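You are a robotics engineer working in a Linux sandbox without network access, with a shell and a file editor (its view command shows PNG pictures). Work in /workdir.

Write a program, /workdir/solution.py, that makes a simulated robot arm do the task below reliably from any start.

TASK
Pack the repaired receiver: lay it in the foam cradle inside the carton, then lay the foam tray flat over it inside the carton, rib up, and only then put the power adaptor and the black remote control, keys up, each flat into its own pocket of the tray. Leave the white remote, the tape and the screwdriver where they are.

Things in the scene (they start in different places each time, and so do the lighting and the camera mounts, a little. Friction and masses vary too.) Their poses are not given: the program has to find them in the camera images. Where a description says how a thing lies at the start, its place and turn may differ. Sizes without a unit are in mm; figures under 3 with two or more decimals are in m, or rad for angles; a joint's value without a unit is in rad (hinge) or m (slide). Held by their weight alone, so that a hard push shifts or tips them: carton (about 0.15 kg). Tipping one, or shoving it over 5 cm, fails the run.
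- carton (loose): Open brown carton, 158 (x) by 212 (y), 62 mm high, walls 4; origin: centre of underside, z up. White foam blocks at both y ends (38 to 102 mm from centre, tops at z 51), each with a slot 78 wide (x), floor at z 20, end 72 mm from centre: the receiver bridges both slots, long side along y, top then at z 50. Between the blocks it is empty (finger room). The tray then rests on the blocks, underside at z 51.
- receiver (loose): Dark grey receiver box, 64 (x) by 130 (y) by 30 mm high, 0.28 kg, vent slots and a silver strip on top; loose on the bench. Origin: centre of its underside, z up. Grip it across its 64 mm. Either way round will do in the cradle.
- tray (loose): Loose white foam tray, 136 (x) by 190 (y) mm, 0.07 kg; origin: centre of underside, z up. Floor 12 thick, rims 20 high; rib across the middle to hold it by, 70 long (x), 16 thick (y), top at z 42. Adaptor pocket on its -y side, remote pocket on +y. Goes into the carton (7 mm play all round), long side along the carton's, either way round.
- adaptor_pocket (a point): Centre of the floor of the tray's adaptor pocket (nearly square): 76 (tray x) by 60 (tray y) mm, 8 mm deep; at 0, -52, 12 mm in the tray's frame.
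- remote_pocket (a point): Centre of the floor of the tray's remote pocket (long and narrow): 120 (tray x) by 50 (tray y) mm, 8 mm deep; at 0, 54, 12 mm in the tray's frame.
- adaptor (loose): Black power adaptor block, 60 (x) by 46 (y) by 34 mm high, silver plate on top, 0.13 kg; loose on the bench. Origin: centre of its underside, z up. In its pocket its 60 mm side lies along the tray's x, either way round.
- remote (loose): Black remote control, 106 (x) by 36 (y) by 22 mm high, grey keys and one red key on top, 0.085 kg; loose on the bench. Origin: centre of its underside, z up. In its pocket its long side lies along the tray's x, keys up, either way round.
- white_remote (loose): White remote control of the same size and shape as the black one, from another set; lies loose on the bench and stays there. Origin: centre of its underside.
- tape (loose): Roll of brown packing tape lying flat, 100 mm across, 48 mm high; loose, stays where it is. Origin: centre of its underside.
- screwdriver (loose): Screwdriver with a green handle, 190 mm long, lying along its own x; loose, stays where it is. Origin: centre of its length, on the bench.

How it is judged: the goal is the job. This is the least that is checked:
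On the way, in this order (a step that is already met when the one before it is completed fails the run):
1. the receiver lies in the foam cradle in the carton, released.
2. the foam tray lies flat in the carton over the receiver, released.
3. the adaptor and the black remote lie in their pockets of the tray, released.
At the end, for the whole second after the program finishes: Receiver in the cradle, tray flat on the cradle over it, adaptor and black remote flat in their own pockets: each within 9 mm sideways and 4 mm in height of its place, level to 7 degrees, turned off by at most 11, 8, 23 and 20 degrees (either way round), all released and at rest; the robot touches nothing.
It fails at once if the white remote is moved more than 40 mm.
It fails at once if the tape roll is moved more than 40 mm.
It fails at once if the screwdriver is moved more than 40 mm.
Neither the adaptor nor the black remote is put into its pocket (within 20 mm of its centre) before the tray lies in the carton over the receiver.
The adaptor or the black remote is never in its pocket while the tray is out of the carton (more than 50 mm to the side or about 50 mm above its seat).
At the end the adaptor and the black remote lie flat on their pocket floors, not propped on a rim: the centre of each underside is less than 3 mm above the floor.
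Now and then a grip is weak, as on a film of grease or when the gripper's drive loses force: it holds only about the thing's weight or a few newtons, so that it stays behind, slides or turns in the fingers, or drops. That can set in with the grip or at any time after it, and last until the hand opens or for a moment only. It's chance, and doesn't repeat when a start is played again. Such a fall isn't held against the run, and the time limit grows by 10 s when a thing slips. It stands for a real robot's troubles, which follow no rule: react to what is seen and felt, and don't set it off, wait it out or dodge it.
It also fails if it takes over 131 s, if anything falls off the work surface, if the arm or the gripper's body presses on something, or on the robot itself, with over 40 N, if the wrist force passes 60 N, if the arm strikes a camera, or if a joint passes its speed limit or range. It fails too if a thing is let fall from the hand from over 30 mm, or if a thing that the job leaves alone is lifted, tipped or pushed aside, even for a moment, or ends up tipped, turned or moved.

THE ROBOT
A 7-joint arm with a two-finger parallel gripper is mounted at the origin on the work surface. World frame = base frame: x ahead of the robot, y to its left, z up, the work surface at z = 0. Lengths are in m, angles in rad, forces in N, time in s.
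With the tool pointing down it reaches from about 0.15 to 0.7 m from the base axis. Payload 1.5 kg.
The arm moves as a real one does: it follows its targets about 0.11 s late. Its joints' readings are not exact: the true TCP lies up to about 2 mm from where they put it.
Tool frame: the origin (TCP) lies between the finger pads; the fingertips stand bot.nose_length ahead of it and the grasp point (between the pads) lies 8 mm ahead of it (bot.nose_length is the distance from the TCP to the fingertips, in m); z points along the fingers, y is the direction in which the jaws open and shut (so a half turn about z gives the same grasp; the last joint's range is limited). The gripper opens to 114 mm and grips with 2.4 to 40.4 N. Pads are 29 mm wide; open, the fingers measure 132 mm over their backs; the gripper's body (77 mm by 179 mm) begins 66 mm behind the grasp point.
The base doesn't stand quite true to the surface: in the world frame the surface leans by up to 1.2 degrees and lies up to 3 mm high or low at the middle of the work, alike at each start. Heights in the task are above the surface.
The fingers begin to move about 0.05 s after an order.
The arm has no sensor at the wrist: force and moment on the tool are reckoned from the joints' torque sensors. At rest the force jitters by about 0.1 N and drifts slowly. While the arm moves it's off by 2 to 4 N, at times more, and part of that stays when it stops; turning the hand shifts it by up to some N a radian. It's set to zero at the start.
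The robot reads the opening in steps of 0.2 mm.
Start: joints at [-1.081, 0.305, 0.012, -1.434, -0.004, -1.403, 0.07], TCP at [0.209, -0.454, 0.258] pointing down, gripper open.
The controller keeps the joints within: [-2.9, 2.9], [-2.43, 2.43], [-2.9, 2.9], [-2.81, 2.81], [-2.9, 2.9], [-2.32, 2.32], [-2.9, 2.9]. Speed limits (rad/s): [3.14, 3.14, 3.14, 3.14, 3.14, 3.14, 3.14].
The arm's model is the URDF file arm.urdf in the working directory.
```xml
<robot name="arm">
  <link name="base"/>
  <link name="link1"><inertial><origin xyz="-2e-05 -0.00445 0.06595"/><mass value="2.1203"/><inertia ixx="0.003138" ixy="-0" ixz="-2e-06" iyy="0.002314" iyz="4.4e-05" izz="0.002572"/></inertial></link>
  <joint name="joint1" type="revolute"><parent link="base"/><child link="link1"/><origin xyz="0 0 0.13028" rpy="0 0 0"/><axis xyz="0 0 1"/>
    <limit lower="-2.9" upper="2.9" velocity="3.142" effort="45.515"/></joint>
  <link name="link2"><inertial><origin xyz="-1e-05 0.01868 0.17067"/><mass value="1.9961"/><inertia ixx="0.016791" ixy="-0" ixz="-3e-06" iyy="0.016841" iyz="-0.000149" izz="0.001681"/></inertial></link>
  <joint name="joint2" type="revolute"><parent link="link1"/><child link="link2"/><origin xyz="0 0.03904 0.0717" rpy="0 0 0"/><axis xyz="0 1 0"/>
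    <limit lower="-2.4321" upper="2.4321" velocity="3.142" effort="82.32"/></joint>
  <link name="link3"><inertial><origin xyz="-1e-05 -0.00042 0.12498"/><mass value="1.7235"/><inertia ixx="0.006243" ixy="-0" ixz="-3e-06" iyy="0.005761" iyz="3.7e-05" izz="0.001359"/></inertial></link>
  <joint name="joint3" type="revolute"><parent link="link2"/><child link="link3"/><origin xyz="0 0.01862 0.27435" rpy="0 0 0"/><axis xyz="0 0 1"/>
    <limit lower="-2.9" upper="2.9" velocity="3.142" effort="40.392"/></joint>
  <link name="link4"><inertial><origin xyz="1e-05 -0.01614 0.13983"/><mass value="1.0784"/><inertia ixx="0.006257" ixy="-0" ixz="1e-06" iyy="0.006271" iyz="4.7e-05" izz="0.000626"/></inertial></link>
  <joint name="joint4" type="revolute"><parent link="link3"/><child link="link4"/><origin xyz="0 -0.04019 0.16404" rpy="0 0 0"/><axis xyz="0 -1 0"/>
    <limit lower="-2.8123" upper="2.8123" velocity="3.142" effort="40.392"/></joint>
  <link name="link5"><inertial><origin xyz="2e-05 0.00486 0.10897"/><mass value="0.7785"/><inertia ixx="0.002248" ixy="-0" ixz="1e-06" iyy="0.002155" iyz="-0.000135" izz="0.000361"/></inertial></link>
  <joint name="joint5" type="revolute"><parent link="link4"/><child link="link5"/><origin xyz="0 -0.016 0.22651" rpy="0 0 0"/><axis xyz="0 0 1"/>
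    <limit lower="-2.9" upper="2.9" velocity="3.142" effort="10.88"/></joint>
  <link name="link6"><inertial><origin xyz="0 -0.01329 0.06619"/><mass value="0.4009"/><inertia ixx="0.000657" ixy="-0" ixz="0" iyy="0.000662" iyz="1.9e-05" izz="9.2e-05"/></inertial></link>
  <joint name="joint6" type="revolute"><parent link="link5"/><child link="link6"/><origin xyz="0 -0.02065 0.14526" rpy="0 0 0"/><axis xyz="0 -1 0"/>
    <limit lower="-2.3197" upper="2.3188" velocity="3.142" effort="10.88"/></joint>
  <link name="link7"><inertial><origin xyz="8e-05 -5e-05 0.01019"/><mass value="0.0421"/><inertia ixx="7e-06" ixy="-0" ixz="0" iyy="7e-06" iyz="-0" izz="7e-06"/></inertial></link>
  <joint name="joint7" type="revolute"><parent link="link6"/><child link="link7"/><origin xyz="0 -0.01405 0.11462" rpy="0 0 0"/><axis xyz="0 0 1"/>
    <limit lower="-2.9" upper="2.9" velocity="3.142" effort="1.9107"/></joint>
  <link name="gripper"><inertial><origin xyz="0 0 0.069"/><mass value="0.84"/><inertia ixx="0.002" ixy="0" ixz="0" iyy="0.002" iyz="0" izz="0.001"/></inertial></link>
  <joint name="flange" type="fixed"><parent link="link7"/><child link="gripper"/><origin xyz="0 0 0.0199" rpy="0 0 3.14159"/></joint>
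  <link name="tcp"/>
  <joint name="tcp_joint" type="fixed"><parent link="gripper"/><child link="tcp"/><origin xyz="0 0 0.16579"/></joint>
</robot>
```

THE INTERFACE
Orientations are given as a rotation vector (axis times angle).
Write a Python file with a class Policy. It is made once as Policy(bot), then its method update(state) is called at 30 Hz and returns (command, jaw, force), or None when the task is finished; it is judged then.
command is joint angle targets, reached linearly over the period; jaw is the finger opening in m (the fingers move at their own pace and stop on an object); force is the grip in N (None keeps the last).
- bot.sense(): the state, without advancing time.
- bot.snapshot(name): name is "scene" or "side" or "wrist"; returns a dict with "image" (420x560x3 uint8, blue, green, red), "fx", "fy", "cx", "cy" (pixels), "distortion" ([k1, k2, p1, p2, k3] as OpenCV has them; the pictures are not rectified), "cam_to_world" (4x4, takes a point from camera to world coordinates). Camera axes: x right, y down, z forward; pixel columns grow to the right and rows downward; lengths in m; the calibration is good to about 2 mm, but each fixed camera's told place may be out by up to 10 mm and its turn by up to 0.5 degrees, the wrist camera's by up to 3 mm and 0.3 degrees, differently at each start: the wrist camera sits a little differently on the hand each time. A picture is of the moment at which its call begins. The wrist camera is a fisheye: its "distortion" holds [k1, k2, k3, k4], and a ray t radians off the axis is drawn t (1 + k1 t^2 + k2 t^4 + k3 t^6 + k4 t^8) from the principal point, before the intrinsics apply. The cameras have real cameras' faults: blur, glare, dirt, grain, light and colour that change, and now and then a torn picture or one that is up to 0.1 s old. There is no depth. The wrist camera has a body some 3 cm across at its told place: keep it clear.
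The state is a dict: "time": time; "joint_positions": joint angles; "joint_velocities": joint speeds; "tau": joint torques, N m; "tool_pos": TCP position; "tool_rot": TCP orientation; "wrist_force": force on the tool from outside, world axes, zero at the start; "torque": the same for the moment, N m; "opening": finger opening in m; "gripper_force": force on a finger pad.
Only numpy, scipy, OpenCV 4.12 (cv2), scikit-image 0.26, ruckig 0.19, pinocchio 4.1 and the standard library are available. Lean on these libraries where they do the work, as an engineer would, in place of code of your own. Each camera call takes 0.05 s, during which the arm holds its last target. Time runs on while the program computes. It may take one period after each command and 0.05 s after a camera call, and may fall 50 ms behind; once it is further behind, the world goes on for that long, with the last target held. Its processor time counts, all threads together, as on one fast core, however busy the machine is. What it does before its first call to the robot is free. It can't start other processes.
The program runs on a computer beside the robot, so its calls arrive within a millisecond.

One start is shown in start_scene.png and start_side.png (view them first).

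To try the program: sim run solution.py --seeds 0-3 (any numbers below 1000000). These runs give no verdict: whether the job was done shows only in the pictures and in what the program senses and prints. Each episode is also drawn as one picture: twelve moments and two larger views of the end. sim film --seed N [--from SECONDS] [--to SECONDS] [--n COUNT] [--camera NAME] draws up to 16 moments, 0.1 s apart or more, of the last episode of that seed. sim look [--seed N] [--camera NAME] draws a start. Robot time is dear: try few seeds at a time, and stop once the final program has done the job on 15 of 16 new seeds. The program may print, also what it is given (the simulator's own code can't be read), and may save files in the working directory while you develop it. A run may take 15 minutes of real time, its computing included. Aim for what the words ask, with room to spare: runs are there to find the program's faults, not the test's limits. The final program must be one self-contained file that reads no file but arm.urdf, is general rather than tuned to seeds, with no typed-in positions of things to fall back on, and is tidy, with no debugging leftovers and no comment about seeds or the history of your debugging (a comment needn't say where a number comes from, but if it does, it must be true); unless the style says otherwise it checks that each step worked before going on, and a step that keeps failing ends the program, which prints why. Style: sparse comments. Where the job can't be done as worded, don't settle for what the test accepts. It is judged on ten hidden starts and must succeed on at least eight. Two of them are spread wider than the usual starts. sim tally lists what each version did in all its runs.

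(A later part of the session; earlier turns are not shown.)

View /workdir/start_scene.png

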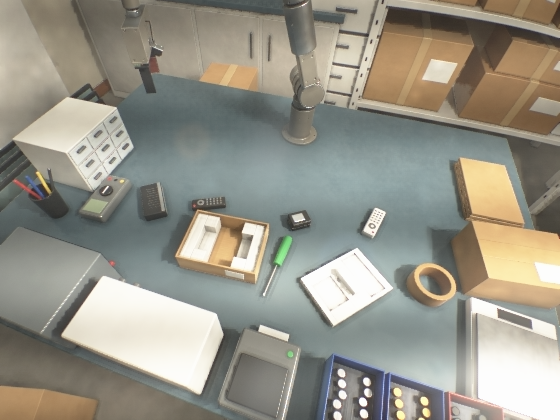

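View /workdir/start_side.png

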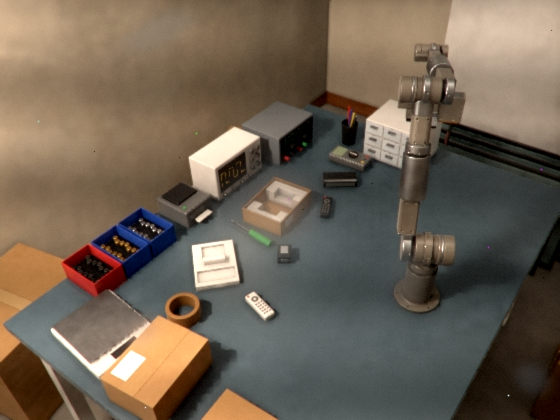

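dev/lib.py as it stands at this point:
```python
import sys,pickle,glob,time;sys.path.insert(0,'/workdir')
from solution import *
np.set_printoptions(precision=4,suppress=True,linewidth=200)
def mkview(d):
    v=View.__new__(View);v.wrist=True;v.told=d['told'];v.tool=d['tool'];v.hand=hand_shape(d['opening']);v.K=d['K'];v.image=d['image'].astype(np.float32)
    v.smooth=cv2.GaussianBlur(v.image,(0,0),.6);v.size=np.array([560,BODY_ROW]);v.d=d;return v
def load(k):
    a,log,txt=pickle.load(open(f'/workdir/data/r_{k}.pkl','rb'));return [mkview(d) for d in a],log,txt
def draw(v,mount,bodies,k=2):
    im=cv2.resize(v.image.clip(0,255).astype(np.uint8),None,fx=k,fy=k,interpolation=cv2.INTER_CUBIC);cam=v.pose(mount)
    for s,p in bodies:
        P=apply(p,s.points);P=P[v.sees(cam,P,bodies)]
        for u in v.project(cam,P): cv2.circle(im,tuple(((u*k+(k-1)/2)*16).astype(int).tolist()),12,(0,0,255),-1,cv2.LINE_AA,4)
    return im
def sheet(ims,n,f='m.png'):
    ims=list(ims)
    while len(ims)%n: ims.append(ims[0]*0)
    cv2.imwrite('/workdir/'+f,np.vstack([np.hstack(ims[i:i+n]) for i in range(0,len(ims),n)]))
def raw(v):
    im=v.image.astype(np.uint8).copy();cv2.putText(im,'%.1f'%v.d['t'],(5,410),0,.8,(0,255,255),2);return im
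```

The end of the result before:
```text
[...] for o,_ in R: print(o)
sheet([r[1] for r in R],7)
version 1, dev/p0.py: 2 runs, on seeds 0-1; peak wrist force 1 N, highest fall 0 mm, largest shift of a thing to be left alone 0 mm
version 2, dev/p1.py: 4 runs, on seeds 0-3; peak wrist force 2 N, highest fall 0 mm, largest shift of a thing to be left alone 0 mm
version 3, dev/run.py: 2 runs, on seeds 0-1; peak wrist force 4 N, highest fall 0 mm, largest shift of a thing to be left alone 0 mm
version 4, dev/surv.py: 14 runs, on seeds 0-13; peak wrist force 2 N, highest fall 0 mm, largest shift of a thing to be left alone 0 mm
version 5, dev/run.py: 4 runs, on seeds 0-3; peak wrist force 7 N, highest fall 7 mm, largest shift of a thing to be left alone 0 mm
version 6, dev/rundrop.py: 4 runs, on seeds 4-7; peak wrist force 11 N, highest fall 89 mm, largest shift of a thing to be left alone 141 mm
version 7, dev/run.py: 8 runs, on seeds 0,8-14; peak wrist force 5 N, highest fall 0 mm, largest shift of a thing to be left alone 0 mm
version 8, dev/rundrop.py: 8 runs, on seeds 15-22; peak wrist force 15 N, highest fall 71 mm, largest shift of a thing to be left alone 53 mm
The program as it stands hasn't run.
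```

```bash
cd /workdir && cat > dev/t10.py <<'EOF'
from lib import *
import os;os.chdir('/workdir')
for k in (927705,941910,926747,952564,954957,938072,937140,939863):
    V,log,txt=load(k)
    print('==',k)
    for t,s in txt:
        if 'recheck' not in s or 'carton' in s and k==926747:
            ids=[i for i,v in enumerate(V) if v.d['t']<=t][-3:]
            print(f'{t:6.1f}',s, ids if 'search' in s else '')
EOF
python3 -c "import sys;sys.path.insert(0,'dev');exec(open('dev/t10.py').read())"
```

```text
== 927705
  17.8       SHIFT receiver [-0.7  0.4  7.4] [-0.   3.4 -0.2] q=0.00 
  19.1 the receiver was not held firmly on lifting 
  31.2       RESULT receiver [ 1.5 -0.7  0.2] [ 0.  -0.   0.6] q=0.00 
  31.2 the receiver is in place 
  38.3 *** DROP tray at 0.55 
  38.3 *** pulse 0.2 
  38.7 the tray fell from the hand 
  42.8       search tray [ 72.1 140.3  -7.6] [-23.5  -3.8  -0.9] q=0.38 [16, 17, 18]
  46.5       search tray [ 72.2 153.9 -11. ] [-24.5   0.1  -1.7] q=0.75 [18, 19, 20]
  58.0       RESULT tray [ 0.8 -0.7 -0.3] [ 0.1 -0.   0.6] q=0.00 
  58.0 the tray is in place 
  69.8       RESULT adaptor [ 0.8  0.7 -0.5] [ 0.  -0.   0.2] q=0.00 
  69.8 the adaptor is in place 
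  76.1 *** DROP remote at 0.26 
  76.1 *** pulse 0.2 
  76.5 the remote fell from the hand 
  80.6       search remote [-168.7  -91.9  -44.4] [82.1 32.2 33.7] q=0.69 [31, 32, 33]
  80.6       plan remote seat=False w=0.106 [  0. -22.  24.] tilt=1.05 
  87.8 the remote was not gripped squarely 
  93.1       search remote [-169.1 -113.5  -57.6] [  46.  -112.1  -95.5] q=0.84 [35, 36, 37]
  93.1       plan remote seat=False w=0.022 [ 0. 24. 11.] tilt=1.57 
  97.8 the remote could not be reached: the fingers met something 
 102.8       search remote [-170.1 -115.1  -59.4] [  41.2 -109.7  -95.6] q=0.86 [39, 40, 41]
 102.8       plan remote seat=False w=0.022 [ 0. 24. 11.] tilt=1.57 
 107.8 the remote could not be reached: the fingers met something 
 112.7       search remote [-170.5 -117.3  -59.3] [  40.3 -110.4  -95.9] q=0.86 [43, 44, 45]
 112.7       plan remote seat=False w=0.022 [ 0. 26. 11.] tilt=1.57 
 118.5 the remote could not be reached: the fingers met something 
 123.4       search remote [-170.3 -119.   -58.3] [  44.  -111.2  -99.7] q=0.85 [47, 48, 49]
 123.4       plan remote seat=False w=0.022 [ 0. 24. 11.] tilt=1.57 
 128.4 the remote could not be reached: the fingers met something 
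== 941910
  17.6 the receiver was not held firmly on lifting 
  23.5 the receiver was not held firmly on lifting 
  31.2 *** DROP receiver at 0.80 
  31.2 *** pulse 0.2 
  32.0       SHIFT receiver [ 2.8  1.3 11.3] [0.  0.5 0.7] q=0.00 
  32.0 the receiver has shifted in the fingers 
  32.0 the receiver fell from the hand 
  36.3       search receiver [ 0.1 -0.2  0.4] [ 0.   0.  -1.2] q=1.21 [14, 15, 16]
  36.3       RESULT receiver [ 0.1 -0.2  0.4] [ 0.   0.  -1.2] q=0.00 
  36.3 the receiver is in place 
  47.9 the tray did not go down all the way 
  52.4       search tray [ 0.5 -0.9 -0.9] [-0.1  0.   0.5] q=0.82 [20, 21, 22]
  52.4       RESULT tray [ 0.5 -0.9 -0.9] [-0.1  0.   0.5] q=0.00 
  52.4 the tray is in place 
  60.5 *** DROP adaptor at 0.47 
  60.5 *** pulse 0.2 
  60.9 the adaptor fell from the hand 
  64.9       search adaptor [-102.3 -126.   -41.3] [ -13.8 -120.3  120.3] q=0.94 [25, 26, 27]
  64.9       plan adaptor seat=True w=0.060 [ -0. -10.  34.] tilt=0.52 
  69.8 the adaptor could not be reached: the fingers met something 
  75.2       search adaptor [-105.5 -153.6  -47.5] [-89.1  -6.6   3.3] q=0.90 [29, 30, 31]
  75.2       plan adaptor seat=True w=0.060 [ 0. 26. 32.] tilt=1.05 
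  83.6       SHIFT adaptor [-5.7 -1.3  9.3] [ 0.2 31.8 -0.4] q=0.00 
  83.6 the adaptor has shifted in the fingers 
  92.8       search adaptor [ -3.7 -24.5  24.5] [-96.3   3.3   3.3] q=0.77 [36, 37, 38]
  92.8       plan adaptor seat=False w=0.060 [  0. -15.  26.] tilt=1.05 
 102.9       SHIFT adaptor [-3.8 -0.7  7.6] [ 0.2 -1.4 -1. ] q=0.00 
 102.9 the adaptor has shifted in the fingers 
 105.7 the adaptor touched down 14 mm early 
 110.8 the adaptor did not go down all the way 
 116.2       search adaptor [-295.6 -144.8  -35.6] [89.7  0.5  0.2] q=0.87 [43, 44, 45]
 116.2       plan adaptor seat=True w=0.060 [-0. 17. 34.] tilt=0.79 
 121.6       SHIFT adaptor [-5.5  0.3  7. ] [ 0.1 15.8 -0.4] q=0.00 
 123.0 the adaptor was not held firmly on lifting 
 125.3       plan adaptor seat=True w=0.060 [-0. 17. 34.] tilt=0.79 
 130.6       SHIFT adaptor [-5.1  0.1  6.7] [ 0.  15.7 -0.1] q=0.00 
 134.1 the adaptor was not held firmly on lifting 
 139.7       plan adaptor seat=True w=0.060 [-0. 17. 34.] tilt=0.79 
== 926747
  20.7       recheck carton [ 0.  -0.9  0.2] [ 0.   0.  -0.1] q=0.84 
  25.0       recheck carton [ 0.   0.3 -0.2] [ 0.  -0.   0.1] q=0.80 
  25.0       RESULT receiver [-1.3  2.1 -0.6] [-0.  0. -0.] q=0.00 
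  25.0 the receiver is in place 
  36.9       recheck carton [0.6 0.1 0.6] [ 0.  0. -0.] q=0.87 
  36.9       RESULT tray [-1.   0.7 -0.5] [-0.   0.   0.5] q=0.00 
  36.9 the tray is in place 
  43.4 *** DROP adaptor at 0.80 
  43.4 *** pulse 0.2 
  44.3       SHIFT adaptor [ 0.4 -0.9 22.5] [-0.   9.3  0. ] q=0.00 
  44.3 the adaptor has shifted in the fingers 
  44.3 the adaptor fell from the hand 
  48.6       recheck carton [-0.9  0.5  0.3] [ 0.1 -0.   0. ] q=0.84 
  48.6       search adaptor [ 5.3  1.6 -3.7] [-0.1 -0.  -4.4] q=1.24 [18, 19, 20]
  59.6       RESULT adaptor [ 1.7  0.5 -0.6] [ 0.  -0.   0.3] q=0.00 
  59.6 the adaptor is in place 
  67.8 *** DROP remote at 0.86 
  67.8 *** pulse 0.2 
  68.7 the remote fell from the hand 
  73.0       recheck carton [ 0.1 -0.3 -0.4] [-0.1 -0.   0. ] q=0.82 
  73.0       search remote [ 2.1 15.8 25.8] [ -21.1 -116.1  115.9] q=0.78 [28, 29, 30]
  73.0       plan remote seat=True w=0.106 [  0. -14.  33.] tilt=0.79 
  80.7 the remote was not gripped squarely 
  86.2       recheck carton [-1.1  3.6 -0.2] [-0.  -0.  -3.5] q=0.42 
  86.2       search remote [40.4  4.2 -2.9] [0.  0.1 1.8] q=1.15 [32, 33, 34]
  95.5 the remote did not go down all the way 
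  99.8       recheck carton [0.5 1.6 0. ] [-0.  -0.  -1.5] q=0.41 
  99.8       search remote [-1.9  2.   2.4] [2.  7.7 2.7] q=1.08 [38, 39, 40]
 108.5 the remote did not go down all the way 
 113.1       recheck carton [0.2 1.  0. ] [-0. -0. -1.] q=0.41 
 113.1       search remote [0.9 2.2 1.9] [0.  0.2 1.9] q=1.08 [44, 45, 46]
 113.1       RESULT remote [0.9 2.2 1.9] [0.  0.2 1.9] q=0.00 
 113.1 the remote is in place 
== 952564
  25.3       RESULT receiver [-1.1 -0.  -0.4] [-0.   0.   0.1] q=0.00 
  25.3 the receiver is in place 
  31.5 *** DROP tray at 0.22 
  31.5 *** pulse 0.2 
  31.9 the tray fell from the hand 
  36.0       search tray [ 65.6 350.3 -37.3] [-4.9 10.7 47.5] q=0.78 [13, 14, 15]
  41.8 the tray was not held firmly on lifting 
  52.7       RESULT tray [ 0.9  0.3 -0.4] [ 0.  -0.   0.8] q=0.00 
  52.7 the tray is in place 
  59.6 *** DROP adaptor at 0.28 
  59.6 *** pulse 0.2 
  60.0 the adaptor fell from the hand 
  64.1       search adaptor [ -31.4 -304.8  -63.6] [-0.   0.1 55.6] q=1.24 [24, 25, 26]
  75.0 the adaptor did not go down all the way 
  79.2       search adaptor [ 0.2 -0.5 -1.4] [0.1 0.2 0.8] q=1.22 [30, 31, 32]
  79.2       RESULT adaptor [ 0.2 -0.5 -1.4] [0.1 0.2 0.8] q=0.00 
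  79.2 the adaptor is in place 
  92.4       RESULT remote [ 0.1 -0.7 -0.5] [-0.   0.   0.4] q=0.00 
  92.4 the remote is in place 
  93.6       RESULT adaptor [ 0.1 -0.1 -1.3] [0.1 0.2 1.1] q=0.00 
  93.6 done 
== 954957
  21.2 *** DROP receiver at 0.77 
  21.2 *** pulse 0.2 
  21.6 the receiver fell from the hand 
  26.0       search receiver [  9.1 -22.9  12.9] [-24.2 -16.4  56.6] q=1.13 [9, 10, 11]
  26.0       plan receiver seat=True w=0.064 [ 0.  5. 23.] tilt=0.52 
  39.0       RESULT receiver [-1.   0.2 -1. ] [ 0.  -0.   0.4] q=0.00 
  39.0 the receiver is in place 
  51.1       RESULT tray [-0.7  0.1 -0.7] [-0.  -0.   0.6] q=0.00 
  51.1 the tray is in place 
  59.2       SHIFT adaptor [ 1.5 -1.   4.1] [  0.  -11.4  -0.1] q=0.00 
  59.2 the adaptor has shifted in the fingers 
  63.7       RESULT adaptor [ 0.1 -2.1 -1.2] [-0.  -0.   0.8] q=0.00 
  63.7 the adaptor is in place 
  70.5 *** DROP remote at 0.79 
  70.5 *** pulse 0.05 
  70.7 the remote fell from the hand 
  75.4       search remote [ 9.7 -2.2  3.7] [-1.1 -7.1  1.5] q=1.14 [26, 27, 28]
  87.0       RESULT remote [-0.2 -0.4  0. ] [ 0.  -0.   0.7] q=0.00 
  87.0 the remote is in place 
  88.1       RESULT adaptor [-0.3 -0.7 -1.1] [-0.  -0.   0.6] q=0.00 
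  88.1 done 
== 938072
  19.2 *** DROP receiver at 0.98 
  19.2 *** pulse 0.05 
  19.9       SHIFT receiver [ 1.1  1.8 18.8] [ -0.  -18.2   0.7] q=0.00 
  19.9 the receiver has shifted in the fingers 
  19.9 the receiver fell from the hand 
  24.0       search receiver [-2.1 -2.7 -2.1] [ 0.  -0.  -0.8] q=1.22 [10, 11, 12]
  24.0       RESULT receiver [-2.1 -2.7 -2.1] [ 0.  -0.  -0.8] q=0.00 
  24.0 the receiver is in place 
  36.0       RESULT tray [-0.  -0.4 -0.1] [ 0.1 -0.   0.5] q=0.00 
  36.0 the tray is in place 
  48.3       RESULT adaptor [-1.2 -0.7 -0.6] [0.  0.  0.8] q=0.00 
  48.3 the adaptor is in place 
  53.2 the remote was not held firmly on lifting 
  60.2 *** DROP remote at 0.85 
  60.2 *** pulse 0.2 
  61.1 the remote fell from the hand 
  65.5       search remote [ 5.1  3.7 -3.3] [ 0.1  0.  -1.3] q=1.28 [26, 27, 28]
  65.5       RESULT remote [ 5.1  3.7 -3.3] [ 0.1  0.  -1.3] q=0.00 
  65.5 the remote is in place 
  67.6       RESULT adaptor [-1.1 -1.1 -0.9] [0.  0.  0.6] q=0.00 
  67.6 done 
== 937140
  25.0       RESULT receiver [-0.4  1.1  0.3] [-0.1  0.  -0.1] q=0.00 
  25.0 the receiver is in place 
  34.7       RESULT tray [-0.8  1.  -0.4] [-0.  -0.   0.5] q=0.00 
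  34.7 the tray is in place 
  40.8 *** DROP adaptor at 0.67 
  40.8 *** pulse 0.2 
  41.6 the adaptor fell from the hand 
  45.8       search adaptor [-3.7 -2.6 -2.8] [0.1 0.  7.7] q=1.18 [18, 19, 20]
  45.8       RESULT adaptor [-3.7 -2.6 -2.8] [0.1 0.  7.7] q=0.00 
  45.8 the adaptor is in place 
  53.5 *** DROP remote at 0.82 
  53.5 *** pulse 0.05 
  54.3 the remote fell from the hand 
  58.8       search remote [-6.6  5.4 -3.6] [ 0.2  0.  -1.3] q=1.27 [24, 25, 26]
  69.5       RESULT remote [-1.  -1.   0.2] [-0.   0.   0.2] q=0.00 
  69.5 the remote is in place 
  70.6       RESULT adaptor [-2.1 -2.4 -3. ] [0.1 0.  7.9] q=0.00 
  70.6 done 
== 939863
  23.9       RESULT receiver [ 0.6 -0.1  0.1] [ 0.  -0.1  0.5] q=0.00 
  23.9 the receiver is in place 
  30.2 *** DROP tray at 0.35 
  30.2 *** pulse 0.2 
  30.5 the tray fell from the hand 
  34.9       search tray [  51.9 -272.3  -37.4] [-7.6 -1.3 20.4] q=0.83 [13, 14, 15]
  46.0       RESULT tray [-0.  -0.6 -0.3] [-0.  -0.1  0.4] q=0.00 
  46.0 the tray is in place 
  51.3 the adaptor was not held firmly on lifting 
  56.3       SHIFT adaptor [-7.2 -0.5 10.7] [ 0.1 -1.5 -0.4] q=0.00 
  57.7 the adaptor was not held firmly on lifting 
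  62.6       SHIFT adaptor [-5.1 -1.7  8.3] [ 0.1 -1.  -0. ] q=0.00 
  64.0 the adaptor was not held firmly on lifting 
  75.7       RESULT adaptor [-0.   2.6 -0.7] [-0.   0.   0.7] q=0.00 
  75.7 the adaptor is in place 
  82.1 *** DROP remote at 0.32 
  82.1 *** pulse 0.05 
  82.3 the remote fell from the hand 
  87.1       search remote [ 75.3  85.  -64.4] [ 0.1  0.  17. ] q=1.14 [33, 34, 35]
  87.1       plan remote seat=True w=0.106 [ 0. -5. 30.] tilt=0.00 
  92.5 the remote was not held firmly on lifting 
  94.0       plan remote seat=True w=0.106 [ 0. -5. 30.] tilt=0.00 
 103.9       RESULT remote [ 0.8  1.1 -0.6] [ 0.  -0.   0.4] q=0.00 
 103.9 the remote is in place 
 105.1       RESULT adaptor [ 1.   3.  -0.5] [-0.  -0.   0.8] q=0.00 
 105.1 done
```

```bash
cd /workdir && cat > dev/t11.py <<'EOF'
from lib import *
ims=[]
for k,ids in ((927705,(31,32,33,34)),(927705,(35,36,37,38)),(941910,(25,26,27,28)),(941910,(29,30,31,32)),(926747,(28,29,30,31))):
    V,log,txt=load(k)
    ims+=[raw(V[i])[:330] for i in ids]
sheet(ims,4)
EOF
python3 -c "import sys;sys.path.insert(0,'dev');exec(open('dev/t11.py').read())"
```

View /workdir/m.png

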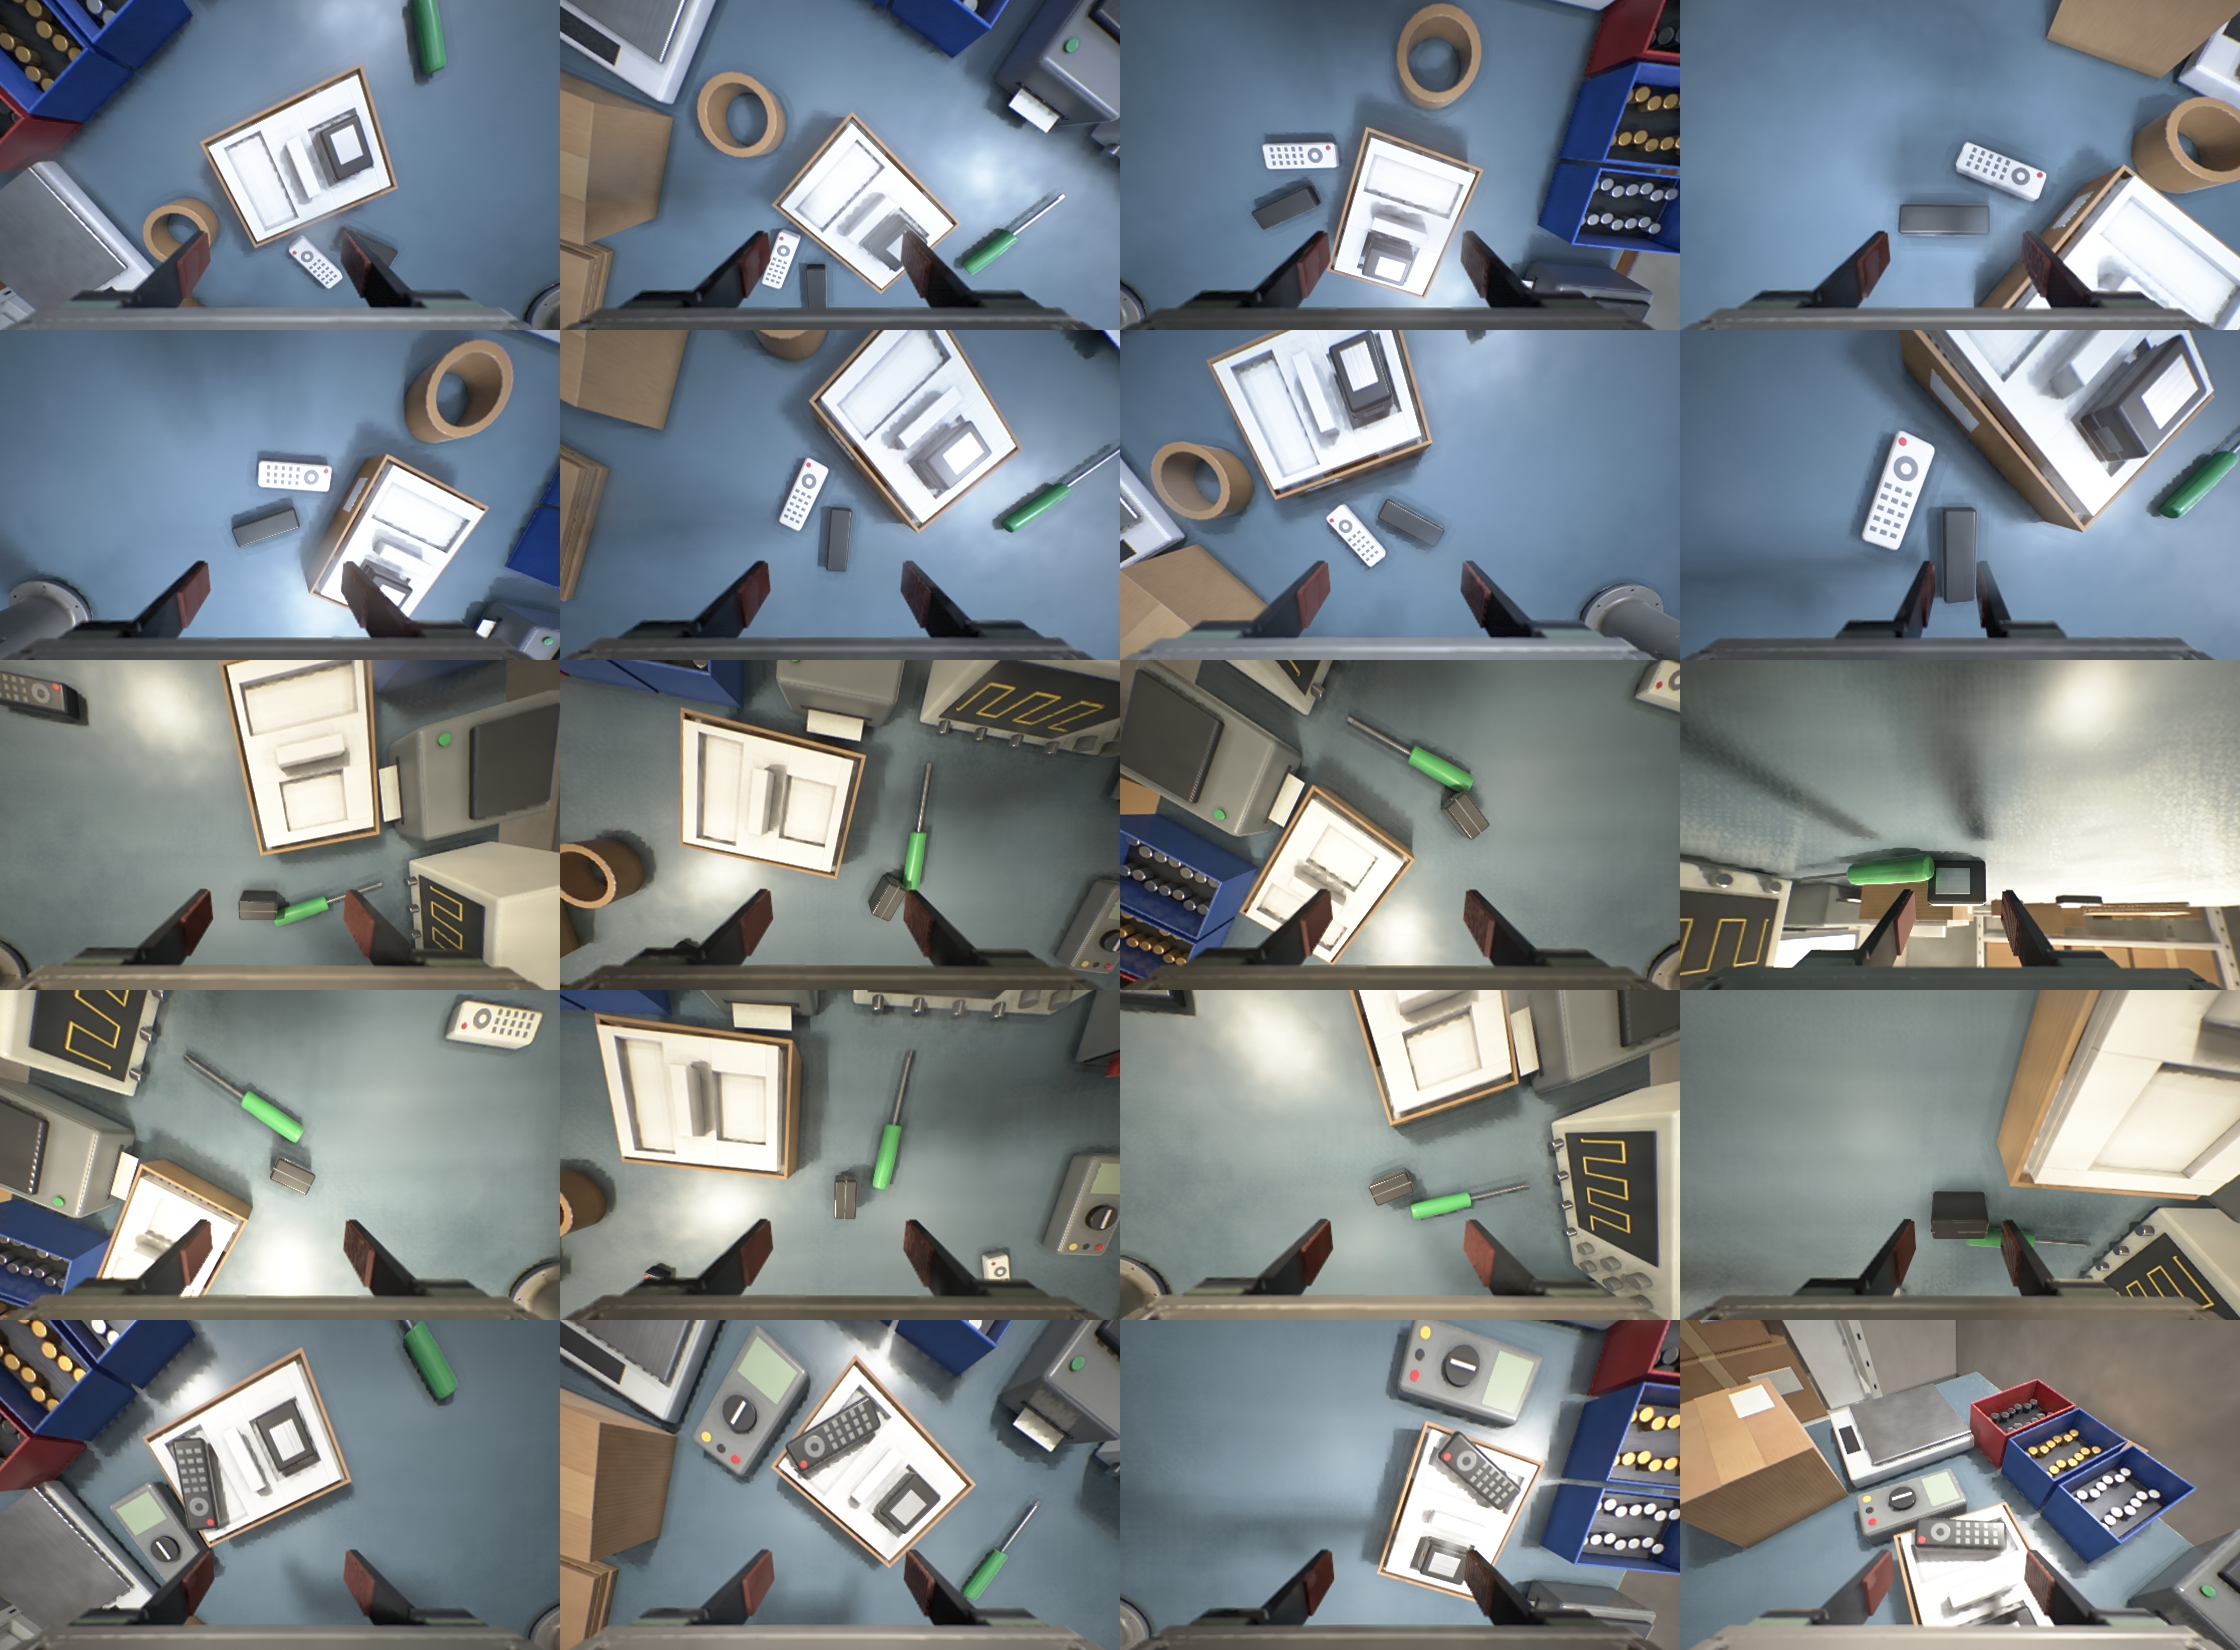

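```bash
cd /workdir && cat > dev/t12.py <<'EOF'
from lib import *
import os,re;os.chdir('/workdir')
from multiprocessing import Pool
class B: nose_length=.019
cases=[]
for k in (927705,941910,926747,952564,954957,938072,937140,939863,942648,935207,929522,920309):
    V,log,txt=load(k)
    for t,s in txt:
        if ' search ' in s:
            ids=[i for i,v in enumerate(V) if v.d['t']<=t][-3:]
            n=s.split()[1]
            if n in V[ids[0]-1].d['poses'] : cases.append((k,ids,n,s))
def go(c):
    k,ids,n,s=c
    V,log,txt=load(k);P=Policy(B);v=V[ids[0]];P.mount=v.d['mount'];P.bench=v.d['bench'];P.poses=dict(v.d['poses'])
    vs=[V[i] for i in ids]
    near=np.mean([u.tool[:3,3] for u in vs],0)
    t=time.process_time();sc,p=P.find_fallen(n,vs,near);t=time.process_time()-t
    d=inv(P.seat(n))@p
    vv=max(vs,key=lambda u:u.sees(u.pose(P.mount),apply(p,SHAPES[n].points)).sum())
    im=draw(vv,P.mount,[(SHAPES[n],p)],3);u=(vv.project(vv.pose(P.mount),apply(p,SHAPES[n].centre))*3).astype(int)
    im=cv2.copyMakeBorder(im,200,200,200,200,0)[u[1]+50:u[1]+350,u[0]+50:u[0]+350].copy()
    cv2.putText(im,f'{k} {ids[0]}',(3,15),0,.5,(0,255,255),1)
    return f'{k} {ids[0]} {n} {sc:.2f} off={(d[:3,3]*1e3).round(1)} up={p[2,:3].round(2)} zc={apply(inv(P.bench)@p,SHAPES[n].centre)[2]*1e3:.1f} {t:.1f}s',im
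with Pool(4) as p: R=p.map(go,cases)
for o,_ in R: print(o)
sheet([r[1] for r in R],7)
EOF
python3 -c "import sys;sys.path.insert(0,'dev');exec(open('dev/t12.py').read())"; nproc
```

```text
927705 16 tray 0.37 off=[ 74.5 148.9 -39.6] up=[0.   0.01 1.  ] zc=32.2 2.9s
927705 31 remote 0.78 off=[-140.2  -82.3   -1.4] up=[-1.    0.05  0.01] zc=62.3 3.4s
927705 35 remote 0.84 off=[-169.5 -113.2  -58.6] up=[-0.04  0.98 -0.17] zc=3.5 2.9s
927705 39 remote 0.86 off=[-169.9 -115.2  -59.7] up=[ 0.02  0.99 -0.13] zc=1.9 3.6s
927705 43 remote 0.86 off=[-170.4 -117.3  -59.5] up=[ 0.02  0.99 -0.13] zc=1.7 3.6s
927705 47 remote 0.85 off=[-170.2 -119.1  -58.4] up=[-0.06  0.99 -0.13] zc=2.6 3.7s
941910 14 receiver 1.21 off=[-0.6  0.4  0.3] up=[-0.01 -0.01  1.  ] zc=35.3 3.7s
941910 20 tray 0.81 off=[ 1.  -1.5  0.2] up=[0.01 0.01 1.  ] zc=71.9 2.2s
941910 25 adaptor 0.94 off=[-102.4 -126.7  -40.5] up=[ 0.    1.   -0.01] zc=22.2 2.2s
941910 29 adaptor 0.90 off=[-108.  -118.9  -41.3] up=[-0.01 -1.   -0.01] zc=22.2 3.8s
941910 36 adaptor 0.80 off=[ 0.3  5.1 22. ] up=[-0.09 -0.99 -0.12] zc=83.7 3.3s
941910 43 adaptor 0.88 off=[-298.1 -140.9  -50.7] up=[ 0.05  1.   -0.03] zc=11.1 4.0s
926747 18 adaptor 1.24 off=[ 4.3  4.  -3.2] up=[-0.   -0.01  1.  ] zc=76.8 3.5s
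926747 28 remote 0.86 off=[10.7  8.1 -0.2] up=[-0.   -0.01  1.  ] zc=74.2 3.4s
926747 32 remote 0.90 off=[33.7  9.5 26.9] up=[ 0.    1.   -0.01] zc=90.5 3.5s
926747 38 remote 1.08 off=[0.9 2.9 2.6] up=[ 0.13 -0.04  0.99] zc=76.8 2.1s
926747 44 remote 1.08 off=[2.4 2.4 2. ] up=[-0.   -0.01  1.  ] zc=76.7 2.1s
952564 13 tray 0.78 off=[ 66.1 350.4 -37.6] up=[0.19 0.   0.98] zc=34.0 2.3s
952564 24 adaptor 1.24 off=[ -31.9 -306.5  -63.1] up=[ 0.01 -0.    1.  ] zc=16.4 4.0s
952564 30 adaptor 1.22 off=[-0.3 -0.5 -0.9] up=[0.01 0.01 1.  ] zc=78.8 3.6s
954957 9 receiver 0.85 off=[ 44.4 -31.4  12.1] up=[-1.   -0.01 -0.  ] zc=32.1 4.4s
954957 26 remote 1.14 off=[ 9.3 -2.3  3.4] up=[ 0.12 -0.03  0.99] zc=78.5 3.6s
938072 10 receiver 1.22 off=[-2.  -2.  -2.3] up=[-0.   -0.01  1.  ] zc=32.7 4.6s
938072 26 remote 1.28 off=[ 6.2  4.7 -2.8] up=[-0.   -0.01  1.  ] zc=71.5 3.3s
937140 18 adaptor 1.18 off=[-3.7 -3.3 -2.8] up=[0.01 0.   1.  ] zc=77.5 2.4s
937140 24 remote 1.27 off=[-6.9  5.8 -2.6] up=[-0.01 -0.    1.  ] zc=71.5 2.5s
939863 13 tray 0.83 off=[  51.3 -272.2  -37.5] up=[-0.01 -0.14  0.99] zc=34.4 2.6s
939863 33 remote 1.14 off=[ 76.3  84.  -64.3] up=[0.   0.01 1.  ] zc=10.6 3.8s
942648 19 adaptor 1.14 off=[-109.4  136.2  -65.2] up=[0.   0.01 1.  ] zc=15.6 3.8s
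942648 28 remote 0.73 off=[  -0.1 -188.   -52.2] up=[0.01 0.98 0.19] zc=14.0 3.7s
942648 34 remote 0.96 off=[  -1.2 -203.5  -51.7] up=[-0.03  1.    0.03] zc=13.0 2.2s
935207 16 tray 0.79 off=[1.6 8.8 6.1] up=[-0.   -0.05  1.  ] zc=77.8 2.3s
935207 29 remote 1.20 off=[-79.3 116.2 -64. ] up=[0.01 0.01 1.  ] zc=10.2 2.4s
935207 33 remote 1.22 off=[-78.7 116.  -63.7] up=[0.01 0.01 1.  ] zc=9.9 2.6s
929522 11 receiver 1.20 off=[0.5 7.  0.8] up=[-0.   -0.01  1.  ] zc=35.8 3.1s
929522 28 remote 1.23 off=[ -25.3 -252.4  -64.9] up=[0.01 0.   1.  ] zc=9.8 2.7s
920309 18 adaptor 1.12 off=[ 3.4 -3.3  2.9] up=[0.   0.01 1.  ] zc=83.1 4.0s
920309 30 remote 1.20 off=[ 7.3 -3.   2.9] up=[0.   0.01 1.  ] zc=77.3 3.4s
4
```

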